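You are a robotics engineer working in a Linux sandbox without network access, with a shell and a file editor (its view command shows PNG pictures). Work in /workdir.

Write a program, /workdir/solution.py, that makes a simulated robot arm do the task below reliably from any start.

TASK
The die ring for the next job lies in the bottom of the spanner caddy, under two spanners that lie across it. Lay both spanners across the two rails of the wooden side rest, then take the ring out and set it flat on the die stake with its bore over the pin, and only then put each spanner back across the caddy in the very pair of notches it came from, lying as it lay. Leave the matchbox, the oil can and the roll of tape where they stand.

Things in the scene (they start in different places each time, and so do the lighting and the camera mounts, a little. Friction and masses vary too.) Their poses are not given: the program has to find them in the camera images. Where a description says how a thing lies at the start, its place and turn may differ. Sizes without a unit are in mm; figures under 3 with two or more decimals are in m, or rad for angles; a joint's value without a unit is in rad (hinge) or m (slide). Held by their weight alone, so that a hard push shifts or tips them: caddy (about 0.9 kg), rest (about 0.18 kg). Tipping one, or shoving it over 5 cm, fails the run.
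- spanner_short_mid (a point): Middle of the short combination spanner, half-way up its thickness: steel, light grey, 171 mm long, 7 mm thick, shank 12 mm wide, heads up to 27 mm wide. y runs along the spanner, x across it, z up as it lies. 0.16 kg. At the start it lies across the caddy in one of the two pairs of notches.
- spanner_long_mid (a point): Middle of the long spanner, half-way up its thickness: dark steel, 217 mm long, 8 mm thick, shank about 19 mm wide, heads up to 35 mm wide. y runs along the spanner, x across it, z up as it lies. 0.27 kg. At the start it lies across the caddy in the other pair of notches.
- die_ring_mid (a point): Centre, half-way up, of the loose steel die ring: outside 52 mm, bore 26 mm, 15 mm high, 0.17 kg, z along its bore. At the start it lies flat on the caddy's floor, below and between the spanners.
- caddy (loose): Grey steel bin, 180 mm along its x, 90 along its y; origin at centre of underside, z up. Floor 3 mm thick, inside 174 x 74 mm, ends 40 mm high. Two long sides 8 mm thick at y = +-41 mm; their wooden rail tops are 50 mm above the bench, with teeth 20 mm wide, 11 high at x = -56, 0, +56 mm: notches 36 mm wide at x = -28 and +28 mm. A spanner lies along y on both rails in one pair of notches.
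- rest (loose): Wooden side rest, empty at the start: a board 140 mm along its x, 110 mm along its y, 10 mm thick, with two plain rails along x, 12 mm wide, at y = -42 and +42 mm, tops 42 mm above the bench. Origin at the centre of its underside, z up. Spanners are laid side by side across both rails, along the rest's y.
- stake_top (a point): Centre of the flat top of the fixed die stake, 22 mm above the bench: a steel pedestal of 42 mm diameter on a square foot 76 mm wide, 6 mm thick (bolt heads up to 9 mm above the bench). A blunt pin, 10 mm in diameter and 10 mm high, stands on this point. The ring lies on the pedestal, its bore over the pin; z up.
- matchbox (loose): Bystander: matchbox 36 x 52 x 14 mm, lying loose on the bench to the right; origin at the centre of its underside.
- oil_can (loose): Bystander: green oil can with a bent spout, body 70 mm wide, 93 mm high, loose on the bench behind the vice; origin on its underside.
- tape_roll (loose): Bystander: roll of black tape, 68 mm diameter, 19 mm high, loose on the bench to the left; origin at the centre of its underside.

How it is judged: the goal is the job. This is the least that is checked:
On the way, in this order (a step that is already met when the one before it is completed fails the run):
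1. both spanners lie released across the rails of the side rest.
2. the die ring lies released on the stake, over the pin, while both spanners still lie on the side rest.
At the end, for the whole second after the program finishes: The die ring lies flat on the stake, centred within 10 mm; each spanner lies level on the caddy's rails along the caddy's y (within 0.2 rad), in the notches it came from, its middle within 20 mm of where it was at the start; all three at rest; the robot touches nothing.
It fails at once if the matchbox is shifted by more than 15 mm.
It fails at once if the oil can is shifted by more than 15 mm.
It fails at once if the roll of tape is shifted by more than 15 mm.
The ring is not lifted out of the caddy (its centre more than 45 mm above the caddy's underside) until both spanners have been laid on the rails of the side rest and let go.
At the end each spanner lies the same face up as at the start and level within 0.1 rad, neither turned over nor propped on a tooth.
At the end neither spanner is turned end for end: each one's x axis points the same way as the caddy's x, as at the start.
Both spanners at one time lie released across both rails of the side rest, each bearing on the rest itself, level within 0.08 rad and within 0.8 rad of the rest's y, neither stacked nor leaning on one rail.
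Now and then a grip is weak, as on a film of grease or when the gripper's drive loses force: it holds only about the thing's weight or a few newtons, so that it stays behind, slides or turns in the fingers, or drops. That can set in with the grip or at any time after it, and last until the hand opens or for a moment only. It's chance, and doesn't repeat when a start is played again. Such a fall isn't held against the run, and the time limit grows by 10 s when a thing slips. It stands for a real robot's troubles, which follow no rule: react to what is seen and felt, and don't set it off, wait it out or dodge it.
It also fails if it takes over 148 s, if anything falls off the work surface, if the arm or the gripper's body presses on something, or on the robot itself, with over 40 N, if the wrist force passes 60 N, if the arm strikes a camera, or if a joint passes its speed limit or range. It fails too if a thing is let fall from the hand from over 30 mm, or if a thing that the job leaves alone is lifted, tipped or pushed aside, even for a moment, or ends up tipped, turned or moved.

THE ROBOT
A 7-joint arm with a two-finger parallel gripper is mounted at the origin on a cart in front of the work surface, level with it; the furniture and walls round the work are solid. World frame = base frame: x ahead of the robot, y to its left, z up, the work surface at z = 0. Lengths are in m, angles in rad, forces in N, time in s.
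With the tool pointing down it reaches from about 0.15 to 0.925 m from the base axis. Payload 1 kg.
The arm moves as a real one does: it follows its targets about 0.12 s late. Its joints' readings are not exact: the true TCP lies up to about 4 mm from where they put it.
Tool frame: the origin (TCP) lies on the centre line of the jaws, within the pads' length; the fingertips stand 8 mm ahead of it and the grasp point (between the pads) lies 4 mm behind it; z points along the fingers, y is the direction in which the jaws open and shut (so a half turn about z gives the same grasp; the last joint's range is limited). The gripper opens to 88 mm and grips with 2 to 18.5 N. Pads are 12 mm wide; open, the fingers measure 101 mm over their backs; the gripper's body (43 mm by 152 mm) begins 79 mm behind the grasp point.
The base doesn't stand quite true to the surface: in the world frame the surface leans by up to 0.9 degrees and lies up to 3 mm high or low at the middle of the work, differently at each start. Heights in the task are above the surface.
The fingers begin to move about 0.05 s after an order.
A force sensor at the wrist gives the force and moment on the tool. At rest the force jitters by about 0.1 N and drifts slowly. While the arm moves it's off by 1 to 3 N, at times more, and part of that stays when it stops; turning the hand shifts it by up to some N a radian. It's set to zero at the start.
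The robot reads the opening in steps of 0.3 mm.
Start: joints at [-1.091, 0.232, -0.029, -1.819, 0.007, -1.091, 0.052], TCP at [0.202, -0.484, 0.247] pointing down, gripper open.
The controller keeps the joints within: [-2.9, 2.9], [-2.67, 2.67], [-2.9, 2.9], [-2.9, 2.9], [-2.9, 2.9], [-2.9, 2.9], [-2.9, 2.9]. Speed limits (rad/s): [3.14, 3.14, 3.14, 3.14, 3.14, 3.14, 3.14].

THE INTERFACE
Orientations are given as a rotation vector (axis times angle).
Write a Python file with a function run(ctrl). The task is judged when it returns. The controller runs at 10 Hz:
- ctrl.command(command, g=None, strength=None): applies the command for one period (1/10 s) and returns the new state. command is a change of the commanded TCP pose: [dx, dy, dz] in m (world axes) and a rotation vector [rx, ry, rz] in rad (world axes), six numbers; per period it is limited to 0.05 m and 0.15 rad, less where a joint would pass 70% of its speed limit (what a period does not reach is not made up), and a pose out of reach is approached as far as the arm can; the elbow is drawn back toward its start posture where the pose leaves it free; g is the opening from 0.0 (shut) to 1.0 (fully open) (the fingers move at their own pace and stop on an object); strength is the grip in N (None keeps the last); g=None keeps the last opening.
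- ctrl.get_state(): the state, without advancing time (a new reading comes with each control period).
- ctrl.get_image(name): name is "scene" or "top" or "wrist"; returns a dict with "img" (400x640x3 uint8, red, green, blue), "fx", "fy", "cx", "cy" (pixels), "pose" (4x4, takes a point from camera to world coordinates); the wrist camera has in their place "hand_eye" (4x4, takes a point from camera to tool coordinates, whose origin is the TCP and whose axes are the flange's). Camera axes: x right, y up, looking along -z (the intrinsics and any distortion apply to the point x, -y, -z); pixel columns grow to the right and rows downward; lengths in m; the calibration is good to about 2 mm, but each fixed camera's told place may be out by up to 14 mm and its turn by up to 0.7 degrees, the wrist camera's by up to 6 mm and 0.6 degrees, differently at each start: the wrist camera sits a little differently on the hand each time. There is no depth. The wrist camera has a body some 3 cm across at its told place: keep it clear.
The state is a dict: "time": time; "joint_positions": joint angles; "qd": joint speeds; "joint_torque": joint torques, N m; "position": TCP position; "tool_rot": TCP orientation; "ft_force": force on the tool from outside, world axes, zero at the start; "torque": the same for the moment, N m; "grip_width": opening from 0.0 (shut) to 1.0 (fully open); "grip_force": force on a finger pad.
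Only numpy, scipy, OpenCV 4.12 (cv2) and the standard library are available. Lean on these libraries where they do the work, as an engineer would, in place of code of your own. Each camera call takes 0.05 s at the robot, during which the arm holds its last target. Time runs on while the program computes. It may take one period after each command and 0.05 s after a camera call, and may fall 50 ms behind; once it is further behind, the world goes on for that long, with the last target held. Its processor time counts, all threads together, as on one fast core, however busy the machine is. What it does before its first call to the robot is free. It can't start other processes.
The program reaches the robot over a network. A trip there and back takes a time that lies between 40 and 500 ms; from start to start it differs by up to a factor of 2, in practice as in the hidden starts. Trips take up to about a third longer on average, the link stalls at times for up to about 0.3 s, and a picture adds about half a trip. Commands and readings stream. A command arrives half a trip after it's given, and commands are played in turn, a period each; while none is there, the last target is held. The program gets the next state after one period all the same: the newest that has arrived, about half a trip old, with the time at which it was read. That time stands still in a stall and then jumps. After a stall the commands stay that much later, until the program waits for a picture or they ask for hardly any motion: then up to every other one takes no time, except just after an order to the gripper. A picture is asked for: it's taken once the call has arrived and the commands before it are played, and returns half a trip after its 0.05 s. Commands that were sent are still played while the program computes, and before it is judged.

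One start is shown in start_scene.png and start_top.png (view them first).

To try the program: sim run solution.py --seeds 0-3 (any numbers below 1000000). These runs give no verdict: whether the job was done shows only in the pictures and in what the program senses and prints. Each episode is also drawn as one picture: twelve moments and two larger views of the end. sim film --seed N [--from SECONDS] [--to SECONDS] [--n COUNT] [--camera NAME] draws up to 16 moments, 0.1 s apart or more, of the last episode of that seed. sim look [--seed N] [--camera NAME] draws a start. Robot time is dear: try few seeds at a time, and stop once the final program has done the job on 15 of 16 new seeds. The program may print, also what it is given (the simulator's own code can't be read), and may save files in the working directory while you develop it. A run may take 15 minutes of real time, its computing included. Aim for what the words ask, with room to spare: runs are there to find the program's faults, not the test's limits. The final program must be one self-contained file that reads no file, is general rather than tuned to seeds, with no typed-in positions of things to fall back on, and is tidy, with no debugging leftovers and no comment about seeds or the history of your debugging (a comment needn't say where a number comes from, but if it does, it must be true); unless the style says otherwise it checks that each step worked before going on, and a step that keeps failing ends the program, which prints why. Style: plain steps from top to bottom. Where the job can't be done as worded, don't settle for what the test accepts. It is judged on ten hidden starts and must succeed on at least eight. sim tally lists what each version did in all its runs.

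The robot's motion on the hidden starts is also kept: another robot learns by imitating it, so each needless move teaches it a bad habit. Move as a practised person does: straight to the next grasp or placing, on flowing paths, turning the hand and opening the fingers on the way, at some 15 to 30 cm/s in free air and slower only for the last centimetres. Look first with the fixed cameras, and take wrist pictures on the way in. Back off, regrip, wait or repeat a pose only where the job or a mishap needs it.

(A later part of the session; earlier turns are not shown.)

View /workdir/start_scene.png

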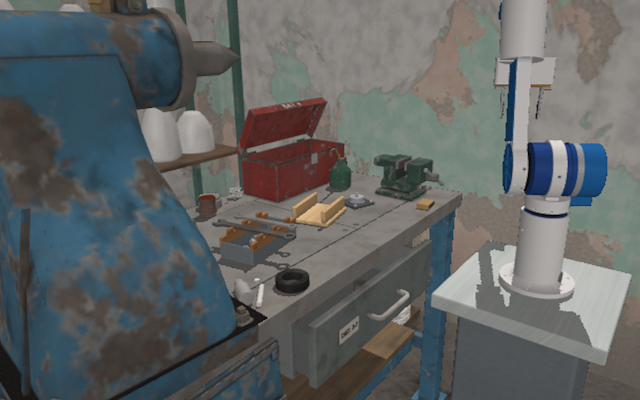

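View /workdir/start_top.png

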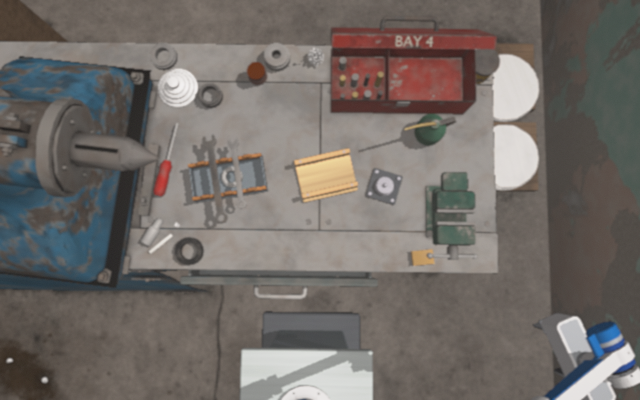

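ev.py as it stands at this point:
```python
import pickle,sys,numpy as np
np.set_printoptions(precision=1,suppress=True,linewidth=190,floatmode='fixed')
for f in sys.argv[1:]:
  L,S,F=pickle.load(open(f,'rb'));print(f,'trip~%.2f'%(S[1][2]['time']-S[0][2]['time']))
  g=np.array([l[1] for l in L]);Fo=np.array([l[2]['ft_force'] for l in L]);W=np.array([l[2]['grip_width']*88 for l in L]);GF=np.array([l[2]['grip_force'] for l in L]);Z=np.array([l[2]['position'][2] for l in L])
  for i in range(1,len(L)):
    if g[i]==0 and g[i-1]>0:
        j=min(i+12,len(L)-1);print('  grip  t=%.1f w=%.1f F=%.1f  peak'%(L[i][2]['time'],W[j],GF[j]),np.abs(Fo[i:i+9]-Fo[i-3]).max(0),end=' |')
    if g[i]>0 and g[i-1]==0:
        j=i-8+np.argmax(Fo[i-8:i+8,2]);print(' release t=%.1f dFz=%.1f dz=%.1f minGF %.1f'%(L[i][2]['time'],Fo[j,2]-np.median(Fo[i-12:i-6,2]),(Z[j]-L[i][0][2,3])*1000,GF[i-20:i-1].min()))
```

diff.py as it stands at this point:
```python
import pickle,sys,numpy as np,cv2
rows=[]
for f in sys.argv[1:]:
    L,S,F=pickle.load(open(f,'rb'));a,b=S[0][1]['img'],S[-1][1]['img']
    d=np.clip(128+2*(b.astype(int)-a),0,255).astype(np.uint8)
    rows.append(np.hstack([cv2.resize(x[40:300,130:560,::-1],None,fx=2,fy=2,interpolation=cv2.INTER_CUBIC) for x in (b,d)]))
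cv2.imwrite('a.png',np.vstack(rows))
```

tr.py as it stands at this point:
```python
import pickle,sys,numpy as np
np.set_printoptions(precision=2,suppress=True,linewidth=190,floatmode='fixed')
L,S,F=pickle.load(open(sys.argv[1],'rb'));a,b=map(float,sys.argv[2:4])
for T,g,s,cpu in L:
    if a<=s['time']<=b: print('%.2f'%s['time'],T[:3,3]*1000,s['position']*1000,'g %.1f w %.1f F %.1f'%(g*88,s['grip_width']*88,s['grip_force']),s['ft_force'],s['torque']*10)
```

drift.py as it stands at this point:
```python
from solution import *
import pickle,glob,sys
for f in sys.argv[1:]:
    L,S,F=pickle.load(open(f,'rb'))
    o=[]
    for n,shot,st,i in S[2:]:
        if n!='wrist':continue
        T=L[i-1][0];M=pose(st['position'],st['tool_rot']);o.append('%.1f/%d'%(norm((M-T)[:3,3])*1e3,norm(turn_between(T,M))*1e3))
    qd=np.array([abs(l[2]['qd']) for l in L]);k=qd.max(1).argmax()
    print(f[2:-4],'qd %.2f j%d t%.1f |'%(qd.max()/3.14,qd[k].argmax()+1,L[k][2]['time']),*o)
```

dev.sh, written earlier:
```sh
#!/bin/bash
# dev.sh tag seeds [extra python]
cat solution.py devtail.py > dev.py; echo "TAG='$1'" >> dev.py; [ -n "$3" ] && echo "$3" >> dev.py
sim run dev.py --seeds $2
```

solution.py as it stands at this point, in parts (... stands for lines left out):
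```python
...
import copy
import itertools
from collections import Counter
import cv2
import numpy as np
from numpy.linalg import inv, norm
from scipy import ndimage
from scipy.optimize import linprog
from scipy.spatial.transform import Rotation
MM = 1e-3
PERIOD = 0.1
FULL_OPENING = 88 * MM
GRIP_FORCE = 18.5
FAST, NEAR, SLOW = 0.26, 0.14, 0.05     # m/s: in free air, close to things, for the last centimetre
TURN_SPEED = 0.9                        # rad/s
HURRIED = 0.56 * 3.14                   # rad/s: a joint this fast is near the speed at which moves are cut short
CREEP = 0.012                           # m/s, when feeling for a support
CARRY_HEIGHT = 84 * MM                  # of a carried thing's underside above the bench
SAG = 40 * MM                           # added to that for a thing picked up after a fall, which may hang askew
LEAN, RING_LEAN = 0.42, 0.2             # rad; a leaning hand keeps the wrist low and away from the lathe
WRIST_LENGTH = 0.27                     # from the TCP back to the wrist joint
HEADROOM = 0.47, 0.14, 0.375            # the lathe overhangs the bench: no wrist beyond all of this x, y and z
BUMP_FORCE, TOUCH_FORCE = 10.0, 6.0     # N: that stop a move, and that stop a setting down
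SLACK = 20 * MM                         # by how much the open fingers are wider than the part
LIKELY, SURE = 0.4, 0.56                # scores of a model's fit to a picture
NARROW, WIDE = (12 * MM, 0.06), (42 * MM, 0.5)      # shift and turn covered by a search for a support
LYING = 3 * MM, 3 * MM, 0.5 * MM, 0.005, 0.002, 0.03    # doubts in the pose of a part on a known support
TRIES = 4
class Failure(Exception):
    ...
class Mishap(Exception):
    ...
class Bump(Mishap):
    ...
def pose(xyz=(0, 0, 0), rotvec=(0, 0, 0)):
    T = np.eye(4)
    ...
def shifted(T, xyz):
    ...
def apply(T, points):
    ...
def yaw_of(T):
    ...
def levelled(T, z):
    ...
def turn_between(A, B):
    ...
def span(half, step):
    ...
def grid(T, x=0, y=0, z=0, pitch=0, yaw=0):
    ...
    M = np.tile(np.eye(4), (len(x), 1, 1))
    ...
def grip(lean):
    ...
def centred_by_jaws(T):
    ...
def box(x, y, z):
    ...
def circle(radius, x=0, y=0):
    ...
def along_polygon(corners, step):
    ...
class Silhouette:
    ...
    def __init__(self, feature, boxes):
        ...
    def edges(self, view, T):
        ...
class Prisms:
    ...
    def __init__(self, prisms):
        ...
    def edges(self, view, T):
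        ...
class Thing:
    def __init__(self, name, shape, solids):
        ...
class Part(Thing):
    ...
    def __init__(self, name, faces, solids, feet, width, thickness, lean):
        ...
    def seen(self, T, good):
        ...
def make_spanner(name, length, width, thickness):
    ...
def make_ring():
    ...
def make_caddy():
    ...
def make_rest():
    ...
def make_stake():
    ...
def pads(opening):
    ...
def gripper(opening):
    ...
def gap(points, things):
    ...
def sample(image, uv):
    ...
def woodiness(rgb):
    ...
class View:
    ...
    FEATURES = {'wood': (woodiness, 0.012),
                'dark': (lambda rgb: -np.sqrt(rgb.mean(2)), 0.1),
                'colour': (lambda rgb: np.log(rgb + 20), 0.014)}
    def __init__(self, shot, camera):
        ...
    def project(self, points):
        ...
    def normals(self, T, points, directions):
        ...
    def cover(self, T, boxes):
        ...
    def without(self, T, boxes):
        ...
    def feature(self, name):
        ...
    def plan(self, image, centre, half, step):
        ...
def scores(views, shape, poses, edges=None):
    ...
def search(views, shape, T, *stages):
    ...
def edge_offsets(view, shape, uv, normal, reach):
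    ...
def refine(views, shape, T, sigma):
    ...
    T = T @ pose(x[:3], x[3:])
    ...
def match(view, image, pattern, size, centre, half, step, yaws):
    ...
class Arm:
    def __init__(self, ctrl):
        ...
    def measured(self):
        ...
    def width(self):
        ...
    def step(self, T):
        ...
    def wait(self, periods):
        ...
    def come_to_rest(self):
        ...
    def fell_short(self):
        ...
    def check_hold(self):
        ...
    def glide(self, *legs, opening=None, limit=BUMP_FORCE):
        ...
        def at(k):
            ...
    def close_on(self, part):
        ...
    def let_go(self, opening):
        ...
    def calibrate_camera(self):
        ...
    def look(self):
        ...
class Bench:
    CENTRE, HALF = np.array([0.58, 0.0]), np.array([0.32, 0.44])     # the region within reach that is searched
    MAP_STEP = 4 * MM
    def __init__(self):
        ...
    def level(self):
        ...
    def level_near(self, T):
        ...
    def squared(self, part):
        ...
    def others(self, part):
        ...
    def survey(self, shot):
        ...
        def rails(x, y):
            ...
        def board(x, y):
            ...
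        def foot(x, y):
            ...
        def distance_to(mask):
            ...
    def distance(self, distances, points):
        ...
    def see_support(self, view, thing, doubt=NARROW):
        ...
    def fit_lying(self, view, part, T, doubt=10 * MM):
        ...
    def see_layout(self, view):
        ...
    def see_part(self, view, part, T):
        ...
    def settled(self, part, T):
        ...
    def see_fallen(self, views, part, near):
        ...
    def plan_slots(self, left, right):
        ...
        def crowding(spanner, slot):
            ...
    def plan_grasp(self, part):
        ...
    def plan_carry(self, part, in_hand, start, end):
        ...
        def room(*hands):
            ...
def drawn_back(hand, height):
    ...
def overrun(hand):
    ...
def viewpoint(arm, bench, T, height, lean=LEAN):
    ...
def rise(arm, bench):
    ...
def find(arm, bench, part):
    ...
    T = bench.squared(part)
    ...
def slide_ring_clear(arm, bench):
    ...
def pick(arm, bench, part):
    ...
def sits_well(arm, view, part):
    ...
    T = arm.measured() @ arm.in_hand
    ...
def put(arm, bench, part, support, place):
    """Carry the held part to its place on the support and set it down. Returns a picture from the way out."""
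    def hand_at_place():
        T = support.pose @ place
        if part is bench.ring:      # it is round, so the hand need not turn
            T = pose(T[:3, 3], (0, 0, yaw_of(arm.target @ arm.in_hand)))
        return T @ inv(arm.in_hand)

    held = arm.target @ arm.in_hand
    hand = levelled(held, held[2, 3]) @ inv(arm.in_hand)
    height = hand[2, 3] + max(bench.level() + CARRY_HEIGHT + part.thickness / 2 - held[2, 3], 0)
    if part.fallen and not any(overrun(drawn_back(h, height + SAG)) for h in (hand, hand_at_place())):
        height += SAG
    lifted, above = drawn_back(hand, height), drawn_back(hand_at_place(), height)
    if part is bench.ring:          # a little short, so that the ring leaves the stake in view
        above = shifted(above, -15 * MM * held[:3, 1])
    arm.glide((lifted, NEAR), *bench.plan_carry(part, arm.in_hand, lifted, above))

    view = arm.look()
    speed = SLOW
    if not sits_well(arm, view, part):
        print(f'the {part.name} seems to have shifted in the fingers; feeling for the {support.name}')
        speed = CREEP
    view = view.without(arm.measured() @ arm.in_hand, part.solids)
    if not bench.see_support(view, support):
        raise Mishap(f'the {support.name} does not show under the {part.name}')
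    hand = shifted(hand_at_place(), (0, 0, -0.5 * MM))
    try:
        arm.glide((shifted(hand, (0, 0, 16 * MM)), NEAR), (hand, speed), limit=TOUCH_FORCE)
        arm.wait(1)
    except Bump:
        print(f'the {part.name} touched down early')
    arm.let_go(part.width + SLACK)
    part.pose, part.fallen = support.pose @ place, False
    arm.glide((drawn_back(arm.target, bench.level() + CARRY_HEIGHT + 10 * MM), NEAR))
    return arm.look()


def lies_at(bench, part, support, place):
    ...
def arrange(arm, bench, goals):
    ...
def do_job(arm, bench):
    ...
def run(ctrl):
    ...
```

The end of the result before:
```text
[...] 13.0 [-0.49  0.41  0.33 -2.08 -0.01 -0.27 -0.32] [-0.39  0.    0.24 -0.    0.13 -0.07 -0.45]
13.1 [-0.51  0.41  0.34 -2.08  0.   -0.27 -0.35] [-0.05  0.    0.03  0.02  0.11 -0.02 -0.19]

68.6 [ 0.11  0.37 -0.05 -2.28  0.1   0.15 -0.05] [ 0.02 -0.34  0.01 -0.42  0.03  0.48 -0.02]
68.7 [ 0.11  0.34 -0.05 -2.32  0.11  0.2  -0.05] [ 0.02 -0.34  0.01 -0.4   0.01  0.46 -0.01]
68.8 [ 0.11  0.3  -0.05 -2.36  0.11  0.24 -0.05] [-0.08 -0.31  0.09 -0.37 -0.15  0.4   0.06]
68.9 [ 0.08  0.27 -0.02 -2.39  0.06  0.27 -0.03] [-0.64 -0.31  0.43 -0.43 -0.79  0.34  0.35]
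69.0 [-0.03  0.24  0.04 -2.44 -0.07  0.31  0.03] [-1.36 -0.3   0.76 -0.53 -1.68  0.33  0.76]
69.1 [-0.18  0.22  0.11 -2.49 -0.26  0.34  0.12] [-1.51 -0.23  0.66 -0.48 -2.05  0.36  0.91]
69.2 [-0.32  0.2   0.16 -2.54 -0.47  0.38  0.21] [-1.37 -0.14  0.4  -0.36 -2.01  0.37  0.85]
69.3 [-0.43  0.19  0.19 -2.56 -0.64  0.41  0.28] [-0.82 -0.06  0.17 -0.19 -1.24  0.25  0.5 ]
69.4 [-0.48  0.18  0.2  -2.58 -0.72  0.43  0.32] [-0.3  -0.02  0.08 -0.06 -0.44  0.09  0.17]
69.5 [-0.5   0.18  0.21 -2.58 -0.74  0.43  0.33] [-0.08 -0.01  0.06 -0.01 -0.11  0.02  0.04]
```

```bash
cd /workdir && awk 'length>120' solution.py; sim run solution.py --seeds 1000-1003
```

```text
seed 1000: ran (38.04 s, 0.89 s of it while the program computed)
  peaks (forces smoothed over 0.04 s; joint_speed as a share of its limit): {'wrist_N': 6.84, 'joint_speed': 0.2}
  printed:
    15.6 s: both spanners lie on the rest
    23.3 s: the ring lies on the stake
    36.6 s: both spanners are back in their notches
      die ring: 0.3 mm from its place
      short spanner: 0.9 mm from its place
      long spanner: 1.4 mm from its place
seed 1001: ran (39.16 s, 1.2 s of it while the program computed)
  peaks (forces smoothed over 0.04 s; joint_speed as a share of its limit): {'wrist_N': 6.51, 'joint_speed': 0.31}
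  printed:
    16.3 s: both spanners lie on the rest
    24.4 s: the ring lies on the stake
    37.8 s: both spanners are back in their notches
      die ring: 2.3 mm from its place
      long spanner: 1.1 mm from its place
      short spanner: 0.9 mm from its place
seed 1002: ran (36.23 s, 1.04 s of it while the program computed)
  peaks (forces smoothed over 0.04 s; joint_speed as a share of its limit): {'wrist_N': 3.57, 'joint_speed': 0.38}
  printed:
    14.5 s: both spanners lie on the rest
    22.4 s: the ring lies on the stake
    34.8 s: both spanners are back in their notches
      die ring: 1.6 mm from its place
      short spanner: 1.4 mm from its place
      long spanner: 1.1 mm from its place
seed 1003: ran (37.58 s, 1.12 s of it while the program computed)
  peaks (forces smoothed over 0.04 s; joint_speed as a share of its limit): {'wrist_N': 6.95, 'joint_speed': 0.48}
  printed:
    15.2 s: both spanners lie on the rest
    23.1 s: the ring lies on the stake
    36.1 s: both spanners are back in their notches
      die ring: 1.0 mm from its place
      short spanner: 0.5 mm from its place
      long spanner: 0.6 mm from its place
seed 1000 drawn, picture: /workdir/pics/film_26_1000.png
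seed 1001 drawn, picture: /workdir/pics/film_26_1001.png
seed 1002 drawn, picture: /workdir/pics/film_26_1002.png
seed 1003 drawn, picture: /workdir/pics/film_26_1003.png
4 run
```

```bash
cd /workdir && sim tally | tail -2; cat > ends.py <<'E'
import sys,cv2,numpy as np
ims=[]
for f in sys.argv[1:]:
    a=cv2.imread(f);e=a[675:].copy();cv2.putText(e,f.split('_')[-1][:-4],(500,40),0,1,(0,0,255),2);ims.append(cv2.resize(e,None,fx=.8,fy=.8,interpolation=cv2.INTER_AREA))
if len(ims)%2: ims.append(ims[0]*0)
cv2.imwrite('a.png',np.vstack([np.hstack(ims[i:i+2]) for i in range(0,len(ims),2)]))
E
python3 ends.py pics/film_26_100[0-3].png
```

View /workdir/a.png

```text
version 9, dev.py: 2 runs, on seeds 9,14; peak wrist force 17 N, highest fall 45 mm, largest shift of a thing to be left alone 16 mm
version 10, solution.py as it stands: 4 runs, on seeds 1000-1003; peak wrist force 7 N, highest fall 1 mm, largest shift of a thing to be left alone 2 mm
```

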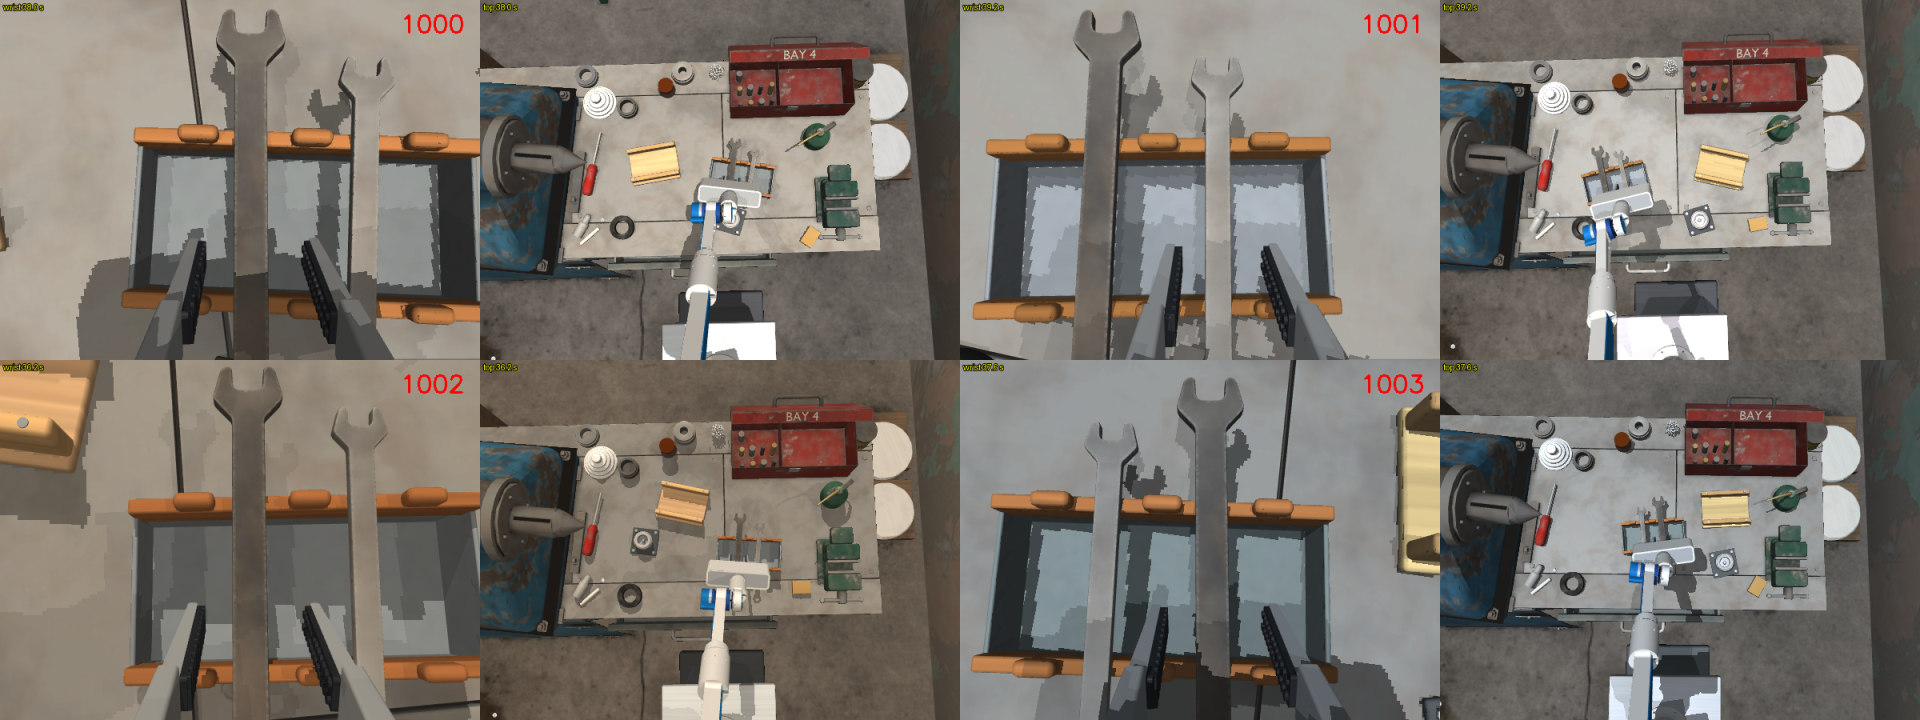

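```bash
cd /workdir && sim run solution.py --seeds 1004-1009; sim tally | tail -1
```

```text
seed 1004: ran (35.98 s, 1.14 s of it while the program computed)
  peaks (forces smoothed over 0.04 s; joint_speed as a share of its limit): {'wrist_N': 15.29, 'joint_speed': 0.39}
  printed:
    15.1 s: both spanners lie on the rest
    22.3 s: the ring lies on the stake
    34.6 s: both spanners are back in their notches
      die ring: 3.2 mm from its place
      long spanner: 0.1 mm from its place
      short spanner: 0.6 mm from its place
seed 1005: ran (37.83 s, 1.04 s of it while the program computed)
  peaks (forces smoothed over 0.04 s; joint_speed as a share of its limit): {'wrist_N': 6.16, 'joint_speed': 0.22}
  printed:
    16.0 s: both spanners lie on the rest
    23.4 s: the ring lies on the stake
    36.4 s: both spanners are back in their notches
      die ring: 1.2 mm from its place
      long spanner: 0.7 mm from its place
      short spanner: 0.5 mm from its place
seed 1006: ran (36.33 s, 1.11 s of it while the program computed)
  peaks (forces smoothed over 0.04 s; joint_speed as a share of its limit): {'wrist_N': 3.1, 'joint_speed': 0.28}
  printed:
    15.0 s: both spanners lie on the rest
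    22.6 s: the ring lies on the stake
    34.9 s: both spanners are back in their notches
      die ring: 1.2 mm from its place
      short spanner: 0.1 mm from its place
      long spanner: 0.5 mm from its place
seed 1007: ran (34.56 s, 0.97 s of it while the program computed)
  peaks (forces smoothed over 0.04 s; joint_speed as a share of its limit): {'wrist_N': 3.78, 'joint_speed': 0.35}
  printed:
    13.9 s: both spanners lie on the rest
    21.3 s: the ring lies on the stake
    33.1 s: both spanners are back in their notches
      die ring: 0.8 mm from its place
      long spanner: 1.2 mm from its place
      short spanner: 0.3 mm from its place
seed 1008: ran (38.08 s, 1.17 s of it while the program computed)
  peaks (forces smoothed over 0.04 s; joint_speed as a share of its limit): {'wrist_N': 8.38, 'joint_speed': 0.6}
  printed:
    15.6 s: both spanners lie on the rest
    23.0 s: the ring lies on the stake
    36.6 s: both spanners are back in their notches
      die ring: 2.4 mm from its place
      short spanner: 1.1 mm from its place
      long spanner: 0.6 mm from its place
seed 1009: ran (35.94 s, 1.24 s of it while the program computed)
  peaks (forces smoothed over 0.04 s; joint_speed as a share of its limit): {'wrist_N': 4.35, 'joint_speed': 0.44}
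  printed:
    14.6 s: both spanners lie on the rest
    22.4 s: the ring lies on the stake
    34.5 s: both spanners are back in their notches
      die ring: 2.4 mm from its place
      short spanner: 0.7 mm from its place
      long spanner: 0.4 mm from its place
seed 1004 drawn, picture: /workdir/pics/film_32_1004.png
seed 1005 drawn, picture: /workdir/pics/film_32_1005.png
seed 1006 drawn, picture: /workdir/pics/film_32_1006.png
seed 1007 drawn, picture: /workdir/pics/film_32_1007.png
seed 1008 drawn, picture: /workdir/pics/film_32_1008.png
seed 1009 drawn, picture: /workdir/pics/film_32_1009.png
6 run
version 10, solution.py as it stands: 10 runs, on seeds 1000-1009; peak wrist force 15 N, highest fall 1 mm, largest shift of a thing to be left alone 5 mm
```

```bash
cd /workdir && python3 ends.py pics/film_32_100[4-9].png; sim film --seed 1004 --from 16.4 --to 22.4 --n 16 --camera wrist
```

View /workdir/a.png

```text
picture: /workdir/pics/part_3_1004.png
```

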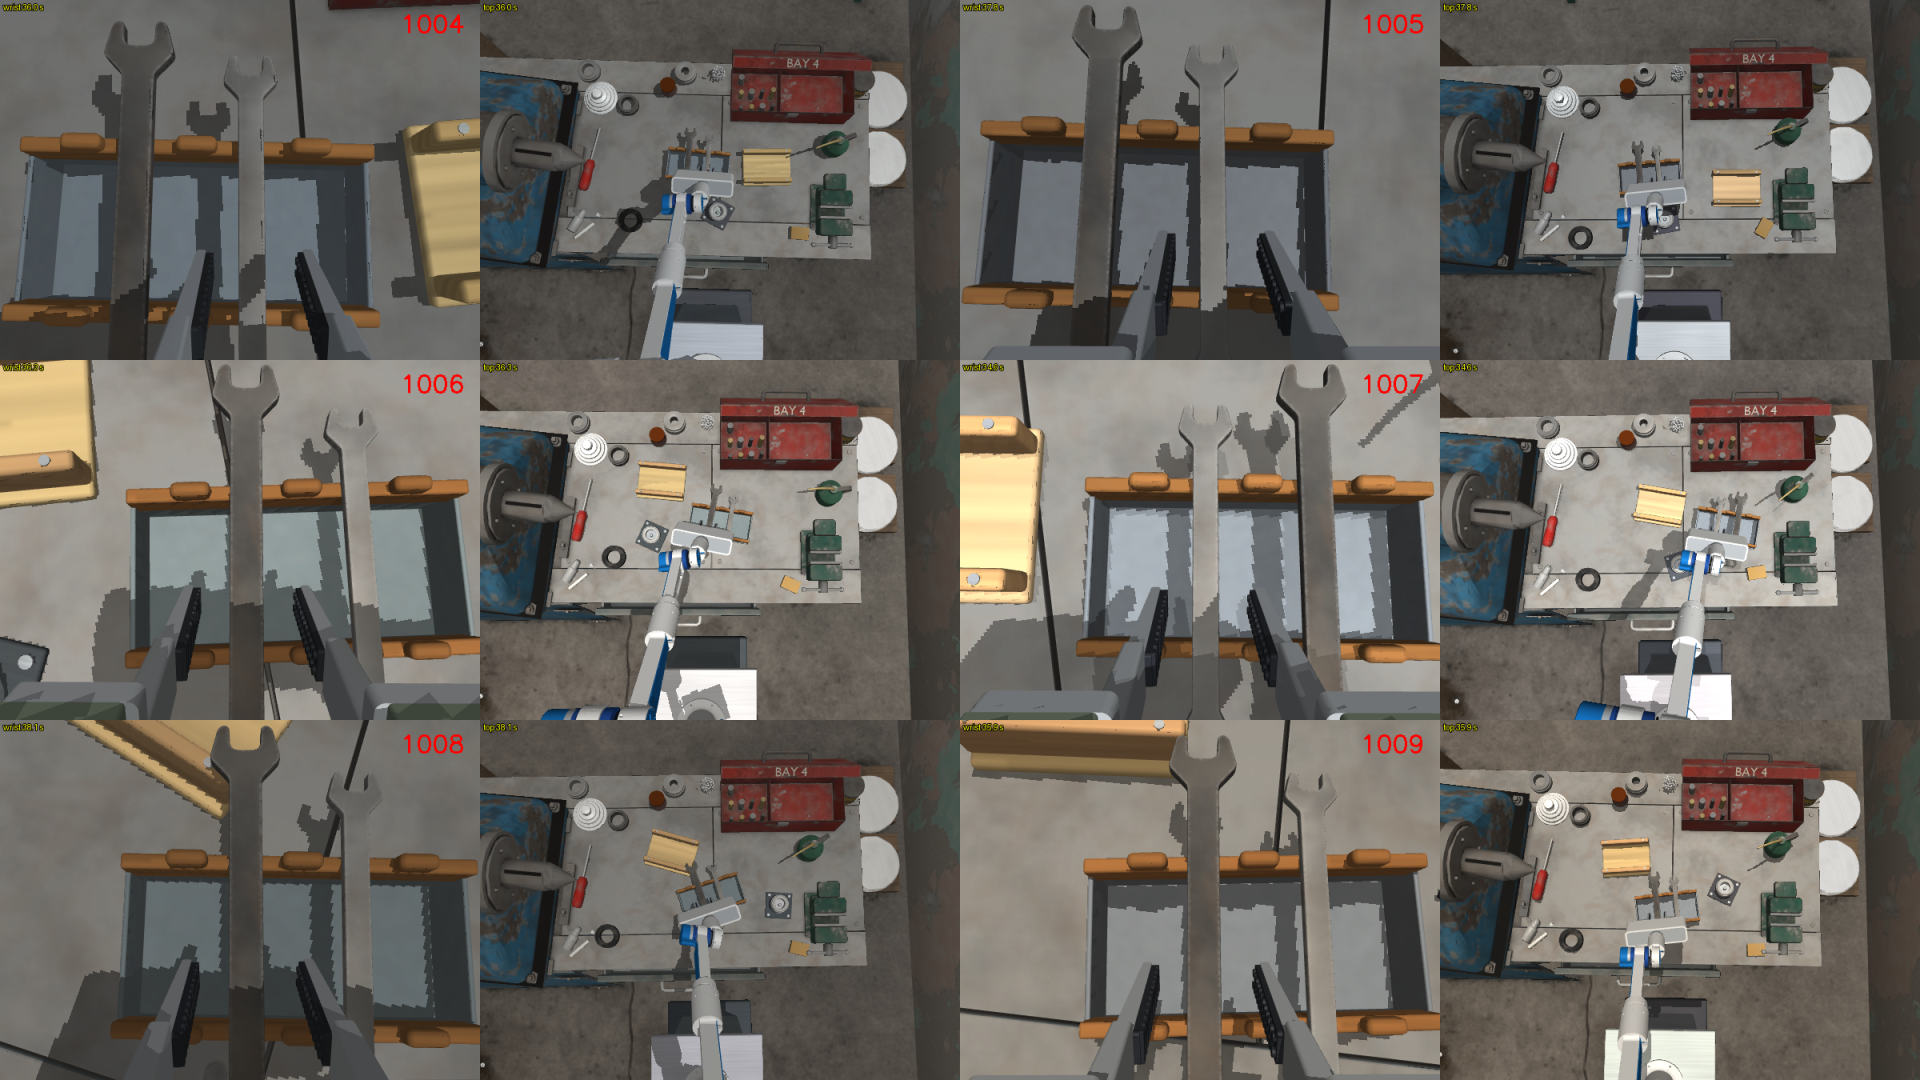

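```bash
cd /workdir && for s in 1004 1005 1006 1007 1008 1009; do sim film --seed $s --from 0 --to 60 --n 2 --camera top; done; python3 -c "
import cv2,glob
for f in sorted(glob.glob('pics/part_*_100?.png')): print(f,cv2.imread(f).shape)"
```

View /workdir/pics/part_3_1004.png

```text
picture: /workdir/pics/part_4_1004.png
picture: /workdir/pics/part_5_1005.png
picture: /workdir/pics/part_6_1006.png
picture: /workdir/pics/part_7_1007.png
picture: /workdir/pics/part_8_1008.png
picture: /workdir/pics/part_9_1009.png
pics/part_3_1004.png (900, 1200, 3)
pics/part_4_1004.png (450, 1200, 3)
pics/part_5_1005.png (450, 1200, 3)
pics/part_6_1006.png (450, 1200, 3)
pics/part_7_1007.png (450, 1200, 3)
pics/part_8_1008.png (450, 1200, 3)
pics/part_9_1009.png (450, 1200, 3)
```

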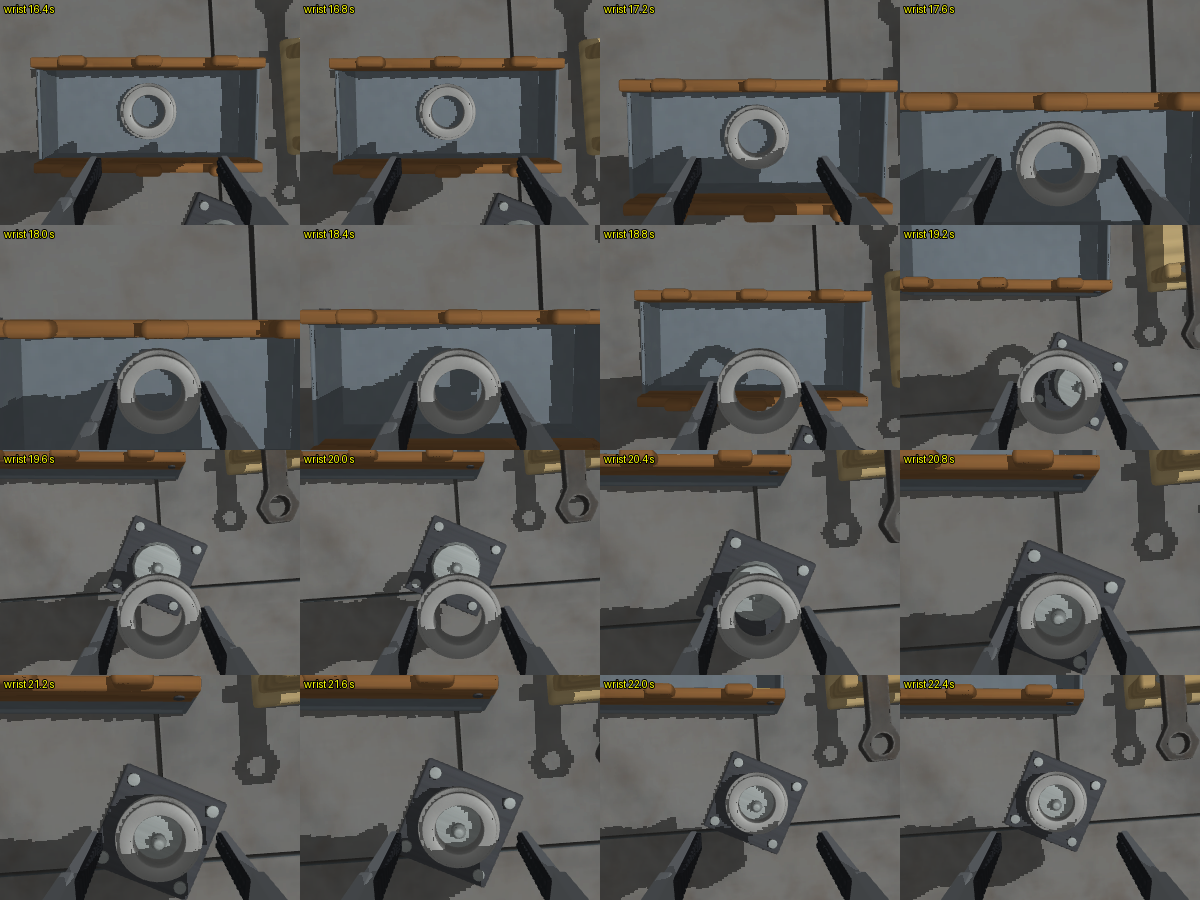

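```bash
cd /workdir && cat > diff2.py <<'E'
import sys,cv2,numpy as np
ims=[]
for f in sys.argv[1:]:
    a=cv2.imread(f);d=np.clip(128+3*(a[:,600:].astype(int)-a[:,:600]),0,255).astype(np.uint8)[60:360,100:520]
    d=cv2.resize(d,None,fx=1.5,fy=1.5);cv2.putText(d,f.split('_')[-1][:-4],(5,25),0,.8,(0,0,255),2);ims.append(d)
cv2.imwrite('a.png',np.vstack([np.hstack(ims[i:i+3]) for i in range(0,len(ims),3)]))
E
python3 diff2.py pics/part_[4-9]_100?.png
```

View /workdir/a.png

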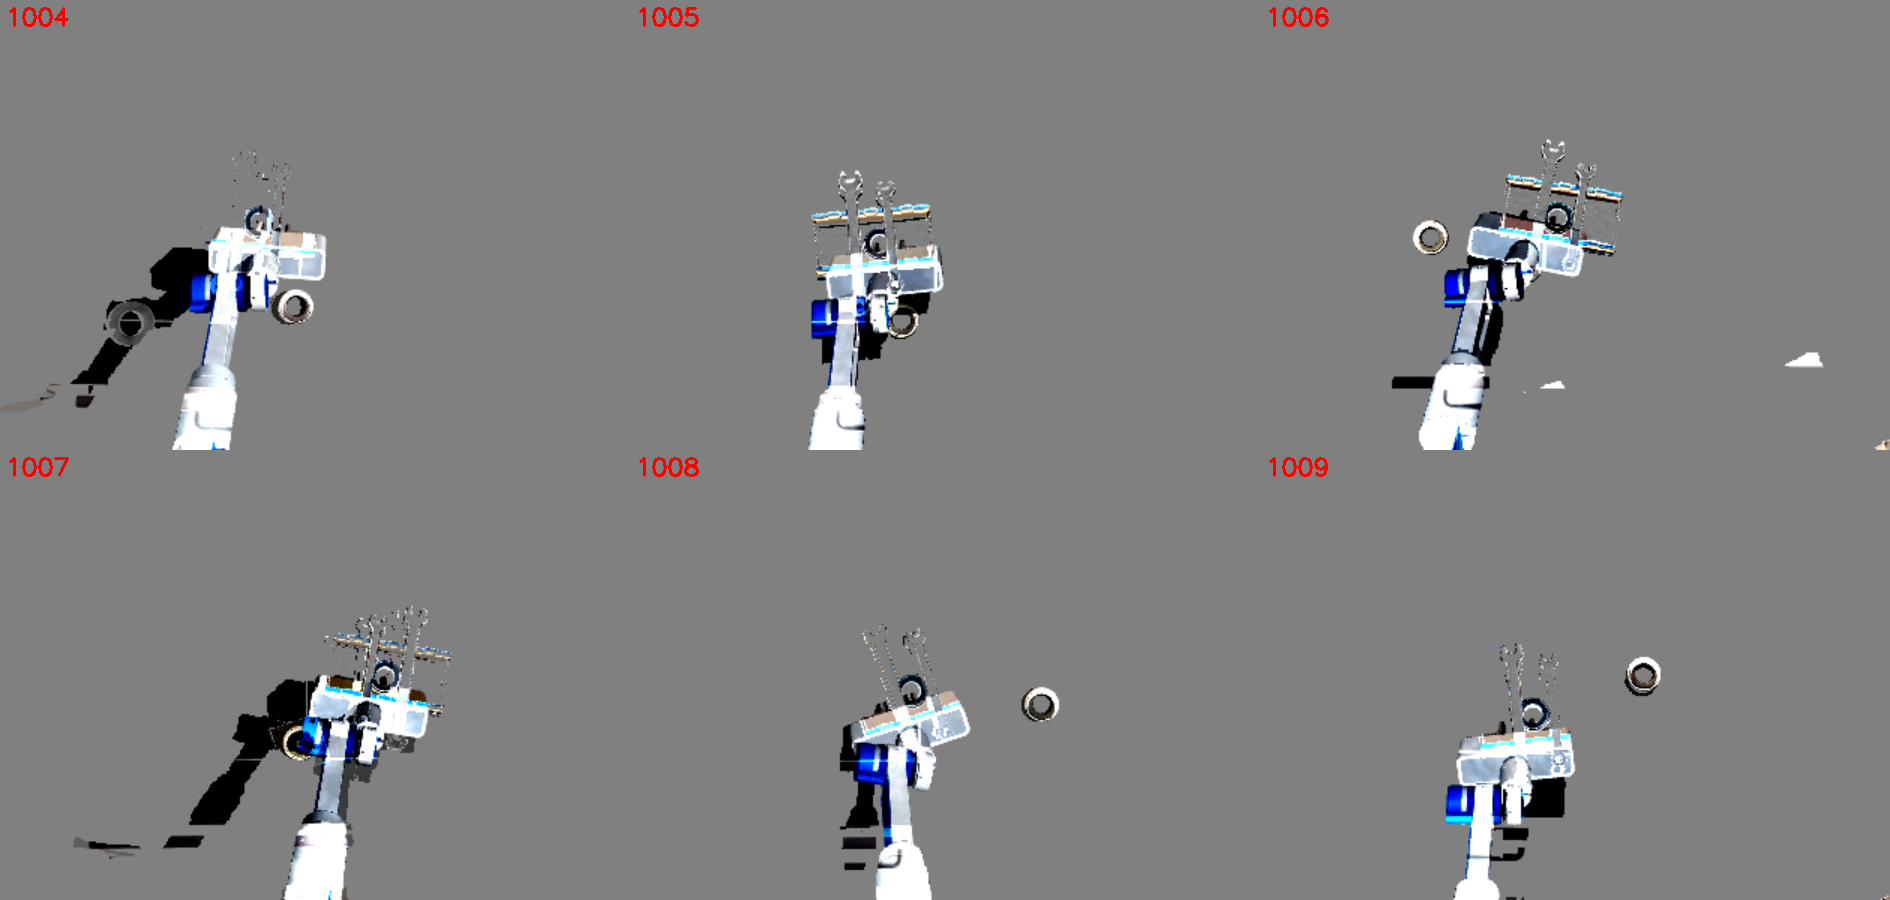

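```bash
cd /workdir && cat > edit.py <<'E'
s=open('solution.py').read()
def rep(a,b):
    global s
    assert s.count(a)==1,(s.count(a),a)
    s=s.replace(a,b)
rep('''    if part is bench.ring:          # a little short, so that the ring leaves the stake in view
        above = shifted(above, -15 * MM * held[:3, 1])
''','''    if part is bench.ring:
        lifted = shifted(hand, (0, 0, height - hand[2, 3]))     # straight up, between the caddy's sides
        above = shifted(above, -15 * MM * held[:3, 1])          # a little short, so that the stake stays in view
''')
open('solution.py','w').write(s)
E
python3 edit.py; rm -f d/r_h_*; ./dev.sh h 1004,1005 && python3 ev.py d/r_h_* && python3 diff.py d/r_h_*; sim tally | tail -2
```

View /workdir/a.png

```text
seed 1004: ran (36.44 s, 1.43 s of it while the program computed)
  peaks (forces smoothed over 0.04 s; joint_speed as a share of its limit): {'wrist_N': 15.37, 'joint_speed': 0.39}
  printed:
    15.2 s: both spanners lie on the rest
    22.6 s: the ring lies on the stake
    34.9 s: both spanners are back in their notches
      die ring: 3.2 mm from its place
      long spanner: 0.2 mm from its place
      short spanner: 0.7 mm from its place
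    /workdir/d/r_h_813_427.pkl
seed 1005: ran (38.73 s, 1.25 s of it while the program computed)
  peaks (forces smoothed over 0.04 s; joint_speed as a share of its limit): {'wrist_N': 7.47, 'joint_speed': 0.22}
  printed:
    16.1 s: both spanners lie on the rest
    23.9 s: the ring lies on the stake
    37.1 s: both spanners are back in their notches
      die ring: 1.1 mm from its place
      long spanner: 0.3 mm from its place
      short spanner: 0.4 mm from its place
    /workdir/d/r_h_664_726.pkl
seed 1004 drawn, picture: /workdir/pics/film_34_1004.png
seed 1005 drawn, picture: /workdir/pics/film_34_1005.png
2 run
d/r_h_664_726.pkl trip~0.27
  grip  t=4.8 w=12.3 F=18.5  peak [1.1 1.3 2.4] | release t=8.1 dFz=6.7 dz=2.7 minGF 18.5
  grip  t=11.4 w=18.0 F=18.5  peak [0.7 1.2 4.5] | release t=14.7 dFz=10.3 dz=3.8 minGF 18.5
  grip  t=19.1 w=50.5 F=18.5  peak [0.9 0.6 1.6] | release t=22.5 dFz=8.3 dz=2.2 minGF 18.5
  grip  t=25.4 w=18.0 F=18.5  peak [1.1 0.6 4.2] | release t=28.8 dFz=3.4 dz=1.4 minGF 18.5
  grip  t=32.1 w=12.3 F=18.5  peak [0.5 0.4 0.4] | release t=35.8 dFz=1.7 dz=1.3 minGF 18.5
d/r_h_813_427.pkl trip~0.26
  grip  t=4.8 w=12.3 F=18.5  peak [0.9 1.2 2.3] | release t=7.8 dFz=5.1 dz=2.1 minGF 18.5
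  grip  t=10.8 w=18.0 F=18.5  peak [0.8 2.2 4.2] | release t=14.0 dFz=7.8 dz=2.7 minGF 18.5
  grip  t=17.8 w=50.5 F=18.5  peak [0.9 0.7 2.3] | release t=21.2 dFz=16.7 dz=3.7 minGF 18.5
  grip  t=24.1 w=18.0 F=18.5  peak [0.7 0.5 1.3] | release t=27.5 dFz=2.8 dz=0.8 minGF 18.5
  grip  t=30.6 w=12.3 F=18.5  peak [0.5 1.1 2.4] | release t=33.6 dFz=1.9 dz=0.9 minGF 18.5
version 11, dev.py: 2 runs, on seeds 1004-1005; peak wrist force 15 N, highest fall 1 mm, largest shift of a thing to be left alone 1 mm
The program as it stands hasn't run.
```

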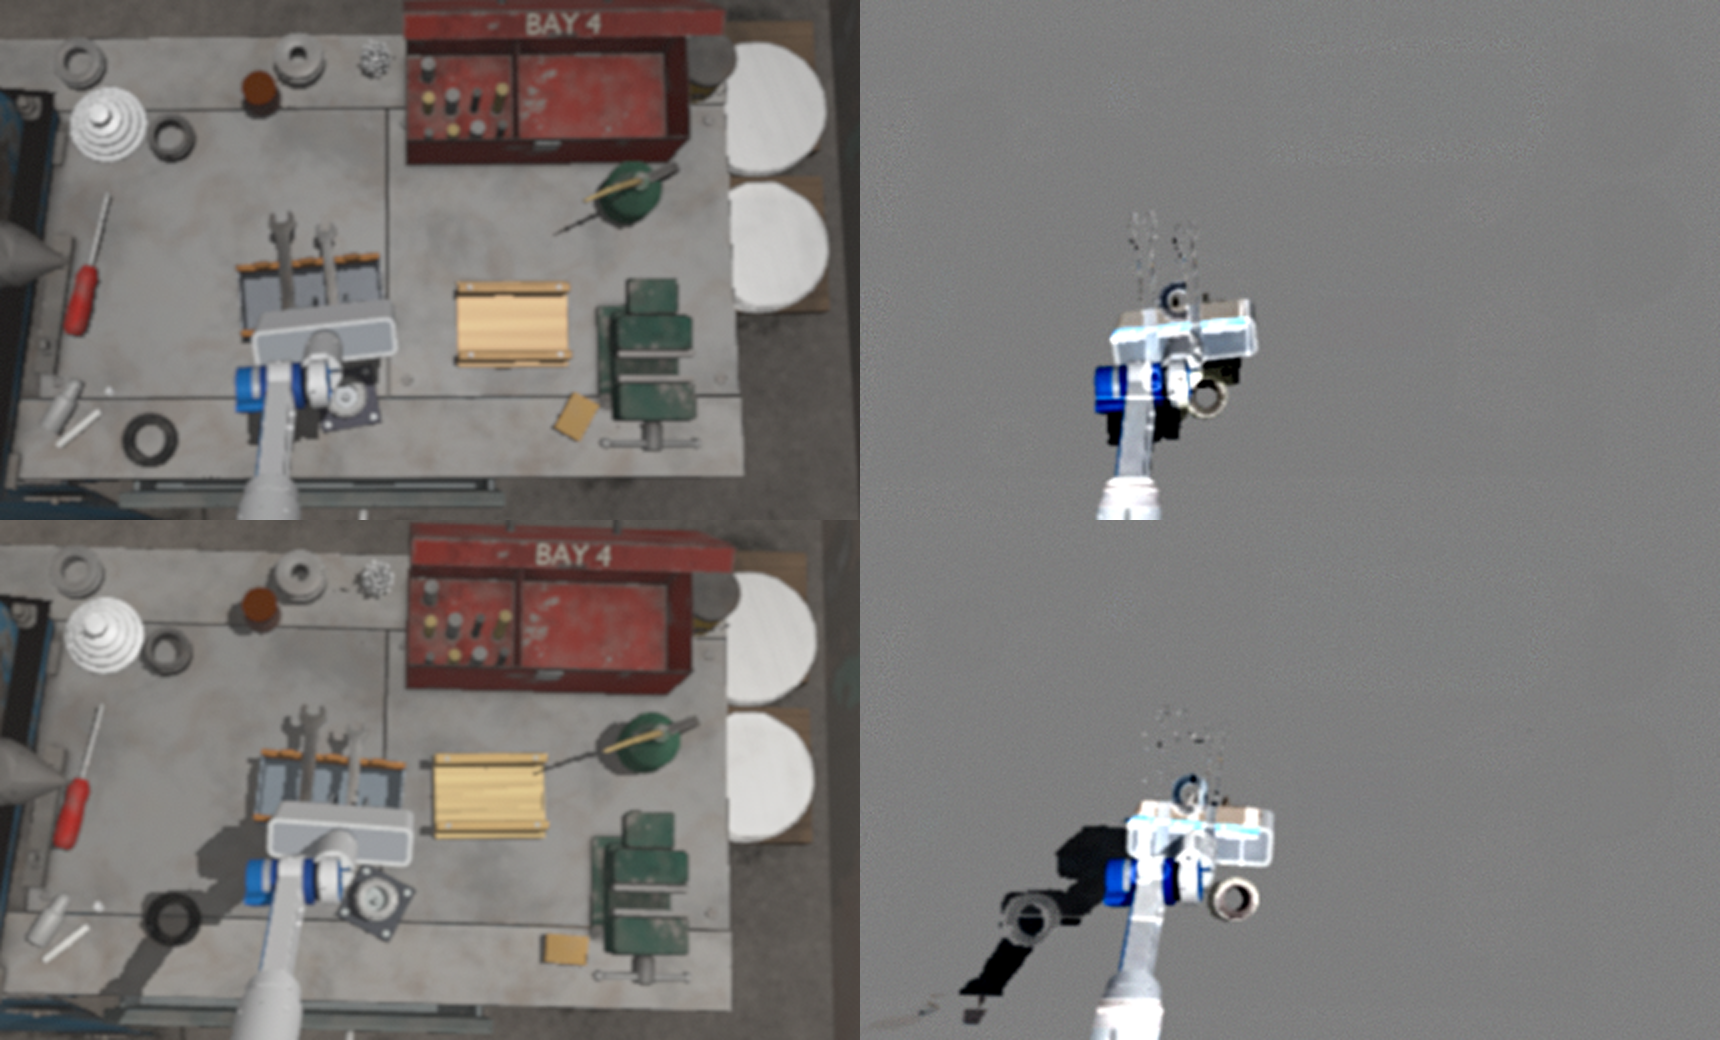

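```bash
cd /workdir && python3 - <<'E'
from solution import *
import pickle,glob
np.set_printoptions(precision=1,suppress=True,linewidth=190)
for f in sorted(glob.glob('d/r_[abch]_*')):
    L,S,F=pickle.load(open(f,'rb'))
    z=lambda n:np.array([x[3][2,3]*1000 for x in F if x[1]==n and x[4]>.5])
    g=np.array([l[1] for l in L]);Fo=np.array([l[2]['ft_force'] for l in L]);Z=np.array([l[2]['position'][2] for l in L]);W=np.array([l[2]['grip_width']*88 for l in L])
    o=[]
    for i in range(1,len(L)):
        if g[i]>0 and g[i-1]==0:
            j=i-8+np.argmax(Fo[i-8:i+8,2]);o.append('%s%.0f'%('R' if W[i-2]>40 else '',Fo[j,2]-np.median(Fo[i-12:i-6,2])))
    print(f[2:-4],'caddy',z('caddy')[:3],'rest',z('side rest')[:4],'stake',z('die stake'),*o)
E
python3 tr.py d/r_h_813_427.pkl 19.8 21.8 | cut -c1-130
```

```text
r_a_047_243 caddy [ 1.3  0.3 -0.6] rest [-2.4 -2.5 -3.5 -3.5] stake [0.1 0.1] 7 10 R4 3 2
r_b_734_184 caddy [-1.7 -2.1 -2.4] rest [0.8 1.  0.1 1.1] stake [-1.2 -0.8] 22 3 3 R3 2 3
r_b_838_464 caddy [-2.8 -3.  -3.8] rest [-5.9 -5.8 -7.2 -6.6] stake [-5.  -5.6] 2 11 R2 4 1
r_b_840_324 caddy [-1.4 -2.2 -1.3] rest [0.6 0.7 1.3 0.9] stake [-4.  -4.5] 3 2 R2 2 4
r_b_928_054 caddy [ 0.3 -0.8  0.2] rest [-4.5 -4.8 -4.6 -4.3] stake [-3.8 -5.2] 3 3 2 R2 2 3
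r_c_010_103 caddy [-0.8 -1.1 -1.2] rest [2.  1.8 1.6 1.6] stake [-2.3 -2.1] 3 2 R4 1 3
r_c_024_412 caddy [-0.4 -0.1 -1. ] rest [-1.9 -1.8 -2.7 -2.8] stake [1.7 1.9] 2 8 R4 1 3
r_c_545_408 caddy [1.4 1.  1.1] rest [1.4 1.5 1.6 1.3] stake [-1.9 -2.1] 4 5 R10 3 2
r_c_805_357 caddy [-0.4 -0.5  0.2] rest [1.  1.3 2.9] stake [0.5 0.5] 6 2 R6 3 4
r_h_664_726 caddy [-1.1 -2.1 -2.5] rest [-5.3 -5.  -6.7 -6.3] stake [-3.  -3.2] 7 10 R8 3 2
r_h_813_427 caddy [-0.8 -1.1 -1.4] rest [-4.  -3.7 -4.6 -4. ] stake [-5.6 -5. ] 5 8 R17 3 2
20.10 [440.75 -16.63  94.98] [441.31 -16.57  95.67] g 0.0 w 50.5 F 18.5 [ 0.03  0.52 -1.72] [-0.03  1.28  0.15]
20.20 [441.08 -16.67  94.26] [441.22 -16.75  95.57] g 0.0 w 50.5 F 18.5 [ 0.02  0.62 -1.78] [0.12 1.45 0.09]
20.30 [443.73 -16.98  88.60] [442.18 -17.45  94.02] g 0.0 w 50.5 F 18.5 [-0.21  0.52 -1.50] [0.07 1.36 0.08]
20.40 [449.24 -17.62  76.76] [444.38 -18.27  86.90] g 0.0 w 50.5 F 18.5 [-0.27 -0.11 -1.24] [0.01 1.49 0.02]
20.50 [456.04 -18.41  62.18] [449.40 -18.53  74.78] g 0.0 w 50.5 F 18.5 [ 0.55  1.01 -1.34] [-0.06  1.31  0.04]
20.60 [461.56 -19.04  49.99] [455.01 -19.18  61.68] g 0.0 w 50.5 F 18.5 [ 0.40  0.34 -2.01] [0.02 1.28 0.04]
20.70 [464.20 -19.35  41.66] [459.73 -19.78  50.18] g 0.0 w 50.5 F 18.5 [-0.22  0.64 -1.37] [0.03 1.30 0.10]
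20.79 [464.54 -19.39  35.96] [462.52 -19.92  42.42] g 0.0 w 50.5 F 18.5 [ 0.54  0.38 -1.96] [-0.02  1.16  0.07]
20.90 [464.54 -19.39  30.98] [464.45 -19.80  36.36] g 0.0 w 50.5 F 18.5 [-0.33  0.97 -1.90] [-0.11  1.14 -0.02]
20.99 [464.54 -19.39  28.32] [465.58 -19.60  32.62] g 0.0 w 50.5 F 18.5 [ 0.13  0.53 -1.89] [ 0.20  1.19 -0.02]
21.10 [464.54 -19.39  27.96] [467.47 -19.81  31.70] g 0.0 w 50.5 F 18.5 [-2.80  0.49 14.64] [0.04 0.14 0.05]
21.19 [464.54 -19.39  27.96] [467.98 -19.83  31.68] g 72.0 w 50.5 F 18.5 [-2.71  0.18 15.06] [-0.87 -0.09 -0.24]
21.30 [464.54 -19.39  27.96] [467.05 -19.65  30.49] g 72.0 w 56.9 F 0.0 [-0.18  0.68 -0.27] [-0.18  0.53  0.17]
21.40 [464.54 -19.39  27.96] [465.75 -19.68  29.05] g 72.0 w 69.5 F 0.0 [ 0.19  0.51 -0.02] [-0.09  0.60  0.08]
21.50 [464.54 -19.39  27.96] [465.27 -19.65  28.57] g 72.0 w 71.8 F 0.0 [-0.05  0.43  0.05] [-0.05  0.58  0.03]
21.60 [464.39 -19.38  28.67] [464.91 -19.62  28.43] g 72.0 w 71.8 F 0.0 [-0.01  0.39  0.25] [-0.07  0.67  0.15]
21.70 [463.25 -19.29  34.28] [463.80 -19.02  29.11] g 72.0 w 71.8 F 0.0 [-0.14  0.01 -0.38] [0.09 0.66 0.08]
21.80 [460.87 -19.11  46.00] [462.09 -18.88  35.03] g 72.0 w 72.2 F 0.0 [ 0.21  1.09 -0.48] [0.12 0.49 0.06]
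```

```bash
cd /workdir && cat > edit.py <<'E'
s=open('solution.py').read()
def rep(a,b):
    global s
    assert s.count(a)==1,(s.count(a),a)
    s=s.replace(a,b)
rep("    hand = shifted(hand_at_place(), (0, 0, -0.5 * MM))\n","    hand = hand_at_place()\n")
rep("for the last centimetre\n","for the last centimetres\n")
open('solution.py','w').write(s)
E
python3 edit.py; sed -n 1,40p solution.py; awk 'length>120' solution.py; rm -f d/r_i_*; ./dev.sh i 14 $'def INJECT(s,g,st):\n k={1:7,3:15,5:12,7:12,9:14}.get(s.n)\n if k and k<=s.since<k+2: return ((_ARM.held.width if _ARM.held else .02)+.005)/.088,st\n return g,st'; python3 drift.py d/r_i_*; sim tally | tail -2
```

```text
"""Spanners from the caddy to the side rest, die ring onto the stake, spanners back.

The top camera gives the layout. The wrist camera, calibrated on the finger pads, fits models
of the things to its pictures on the way in, and checks each placing on the way out.
Poses are 4x4 matrices, lengths are in m unless multiplied by MM.
"""
import copy
import itertools
from collections import Counter

import cv2
import numpy as np
from numpy.linalg import inv, norm
from scipy import ndimage
from scipy.optimize import linprog
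from scipy.spatial.transform import Rotation

MM = 1e-3
PERIOD = 0.1
FULL_OPENING = 88 * MM
GRIP_FORCE = 18.5
FAST, NEAR, SLOW = 0.26, 0.14, 0.05     # m/s: in free air, close to things, for the last centimetres
TURN_SPEED = 0.9                        # rad/s
HURRIED = 0.56 * 3.14                   # rad/s: a joint this fast is near the speed at which moves are cut short
CREEP = 0.012                           # m/s, when feeling for a support
CARRY_HEIGHT = 84 * MM                  # of a carried thing's underside above the bench
SAG = 40 * MM                           # added to that for a thing picked up after a fall, which may hang askew
LEAN, RING_LEAN = 0.42, 0.2             # rad; a leaning hand keeps the wrist low and away from the lathe
WRIST_LENGTH = 0.27                     # from the TCP back to the wrist joint
HEADROOM = 0.47, 0.14, 0.375            # the lathe overhangs the bench: no wrist beyond all of this x, y and z
BUMP_FORCE, TOUCH_FORCE = 10.0, 6.0     # N: that stop a move, and that stop a setting down
SLACK = 20 * MM                         # by how much the open fingers are wider than the part
LIKELY, SURE = 0.4, 0.56                # scores of a model's fit to a picture
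NARROW, WIDE = (12 * MM, 0.06), (42 * MM, 0.5)      # shift and turn covered by a search for a support
LYING = 3 * MM, 3 * MM, 0.5 * MM, 0.005, 0.002, 0.03    # doubts in the pose of a part on a known support
TRIES = 4


class Failure(Exception):
    """The job cannot go on."""
seed 14: ran (81.05 s, 9.98 s of it while the program computed)
  peaks (forces smoothed over 0.04 s; joint_speed as a share of its limit): {'wrist_N': 7.19, 'joint_speed': 0.59}
  printed:
    5.5 s: the long spanner slipped out of the fingers
    16.3 s: the short spanner slipped out of the fingers
    26.9 s: both spanners lie on the rest
    31.5 s: the die ring slipped out of the fingers
    42.3 s: the ring lies on the stake
    45.5 s: the short spanner slipped out of the fingers
    60.4 s: the long spanner slipped out of the fingers
    79.5 s: both spanners are back in their notches
      die ring: 0.2 mm from its place
      short spanner: 1.8 mm from its place
      long spanner: 1.9 mm from its place
    /workdir/d/r_i_641_143.pkl
seed 14 drawn, picture: /workdir/pics/film_35_14.png
1 run
r_i_641_143 qd 0.59 j5 t52.6 | 0.8/1 0.8/1 2.4/2 0.8/1 1.6/1 0.8/0 0.2/0 1.1/2 0.6/0 1.3/1 0.7/0 0.6/1 1.2/1 0.5/0 0.6/0 1.2/1 0.5/0 0.4/0 1.1/0 0.9/0 0.7/1 1.1/0 0.7/0 1.6/2 0.6/0
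version 12, dev.py: 1 runs, on seeds 14; peak wrist force 7 N, highest fall 62 mm, largest shift of a thing to be left alone 7 mm
The program as it stands hasn't run.
```

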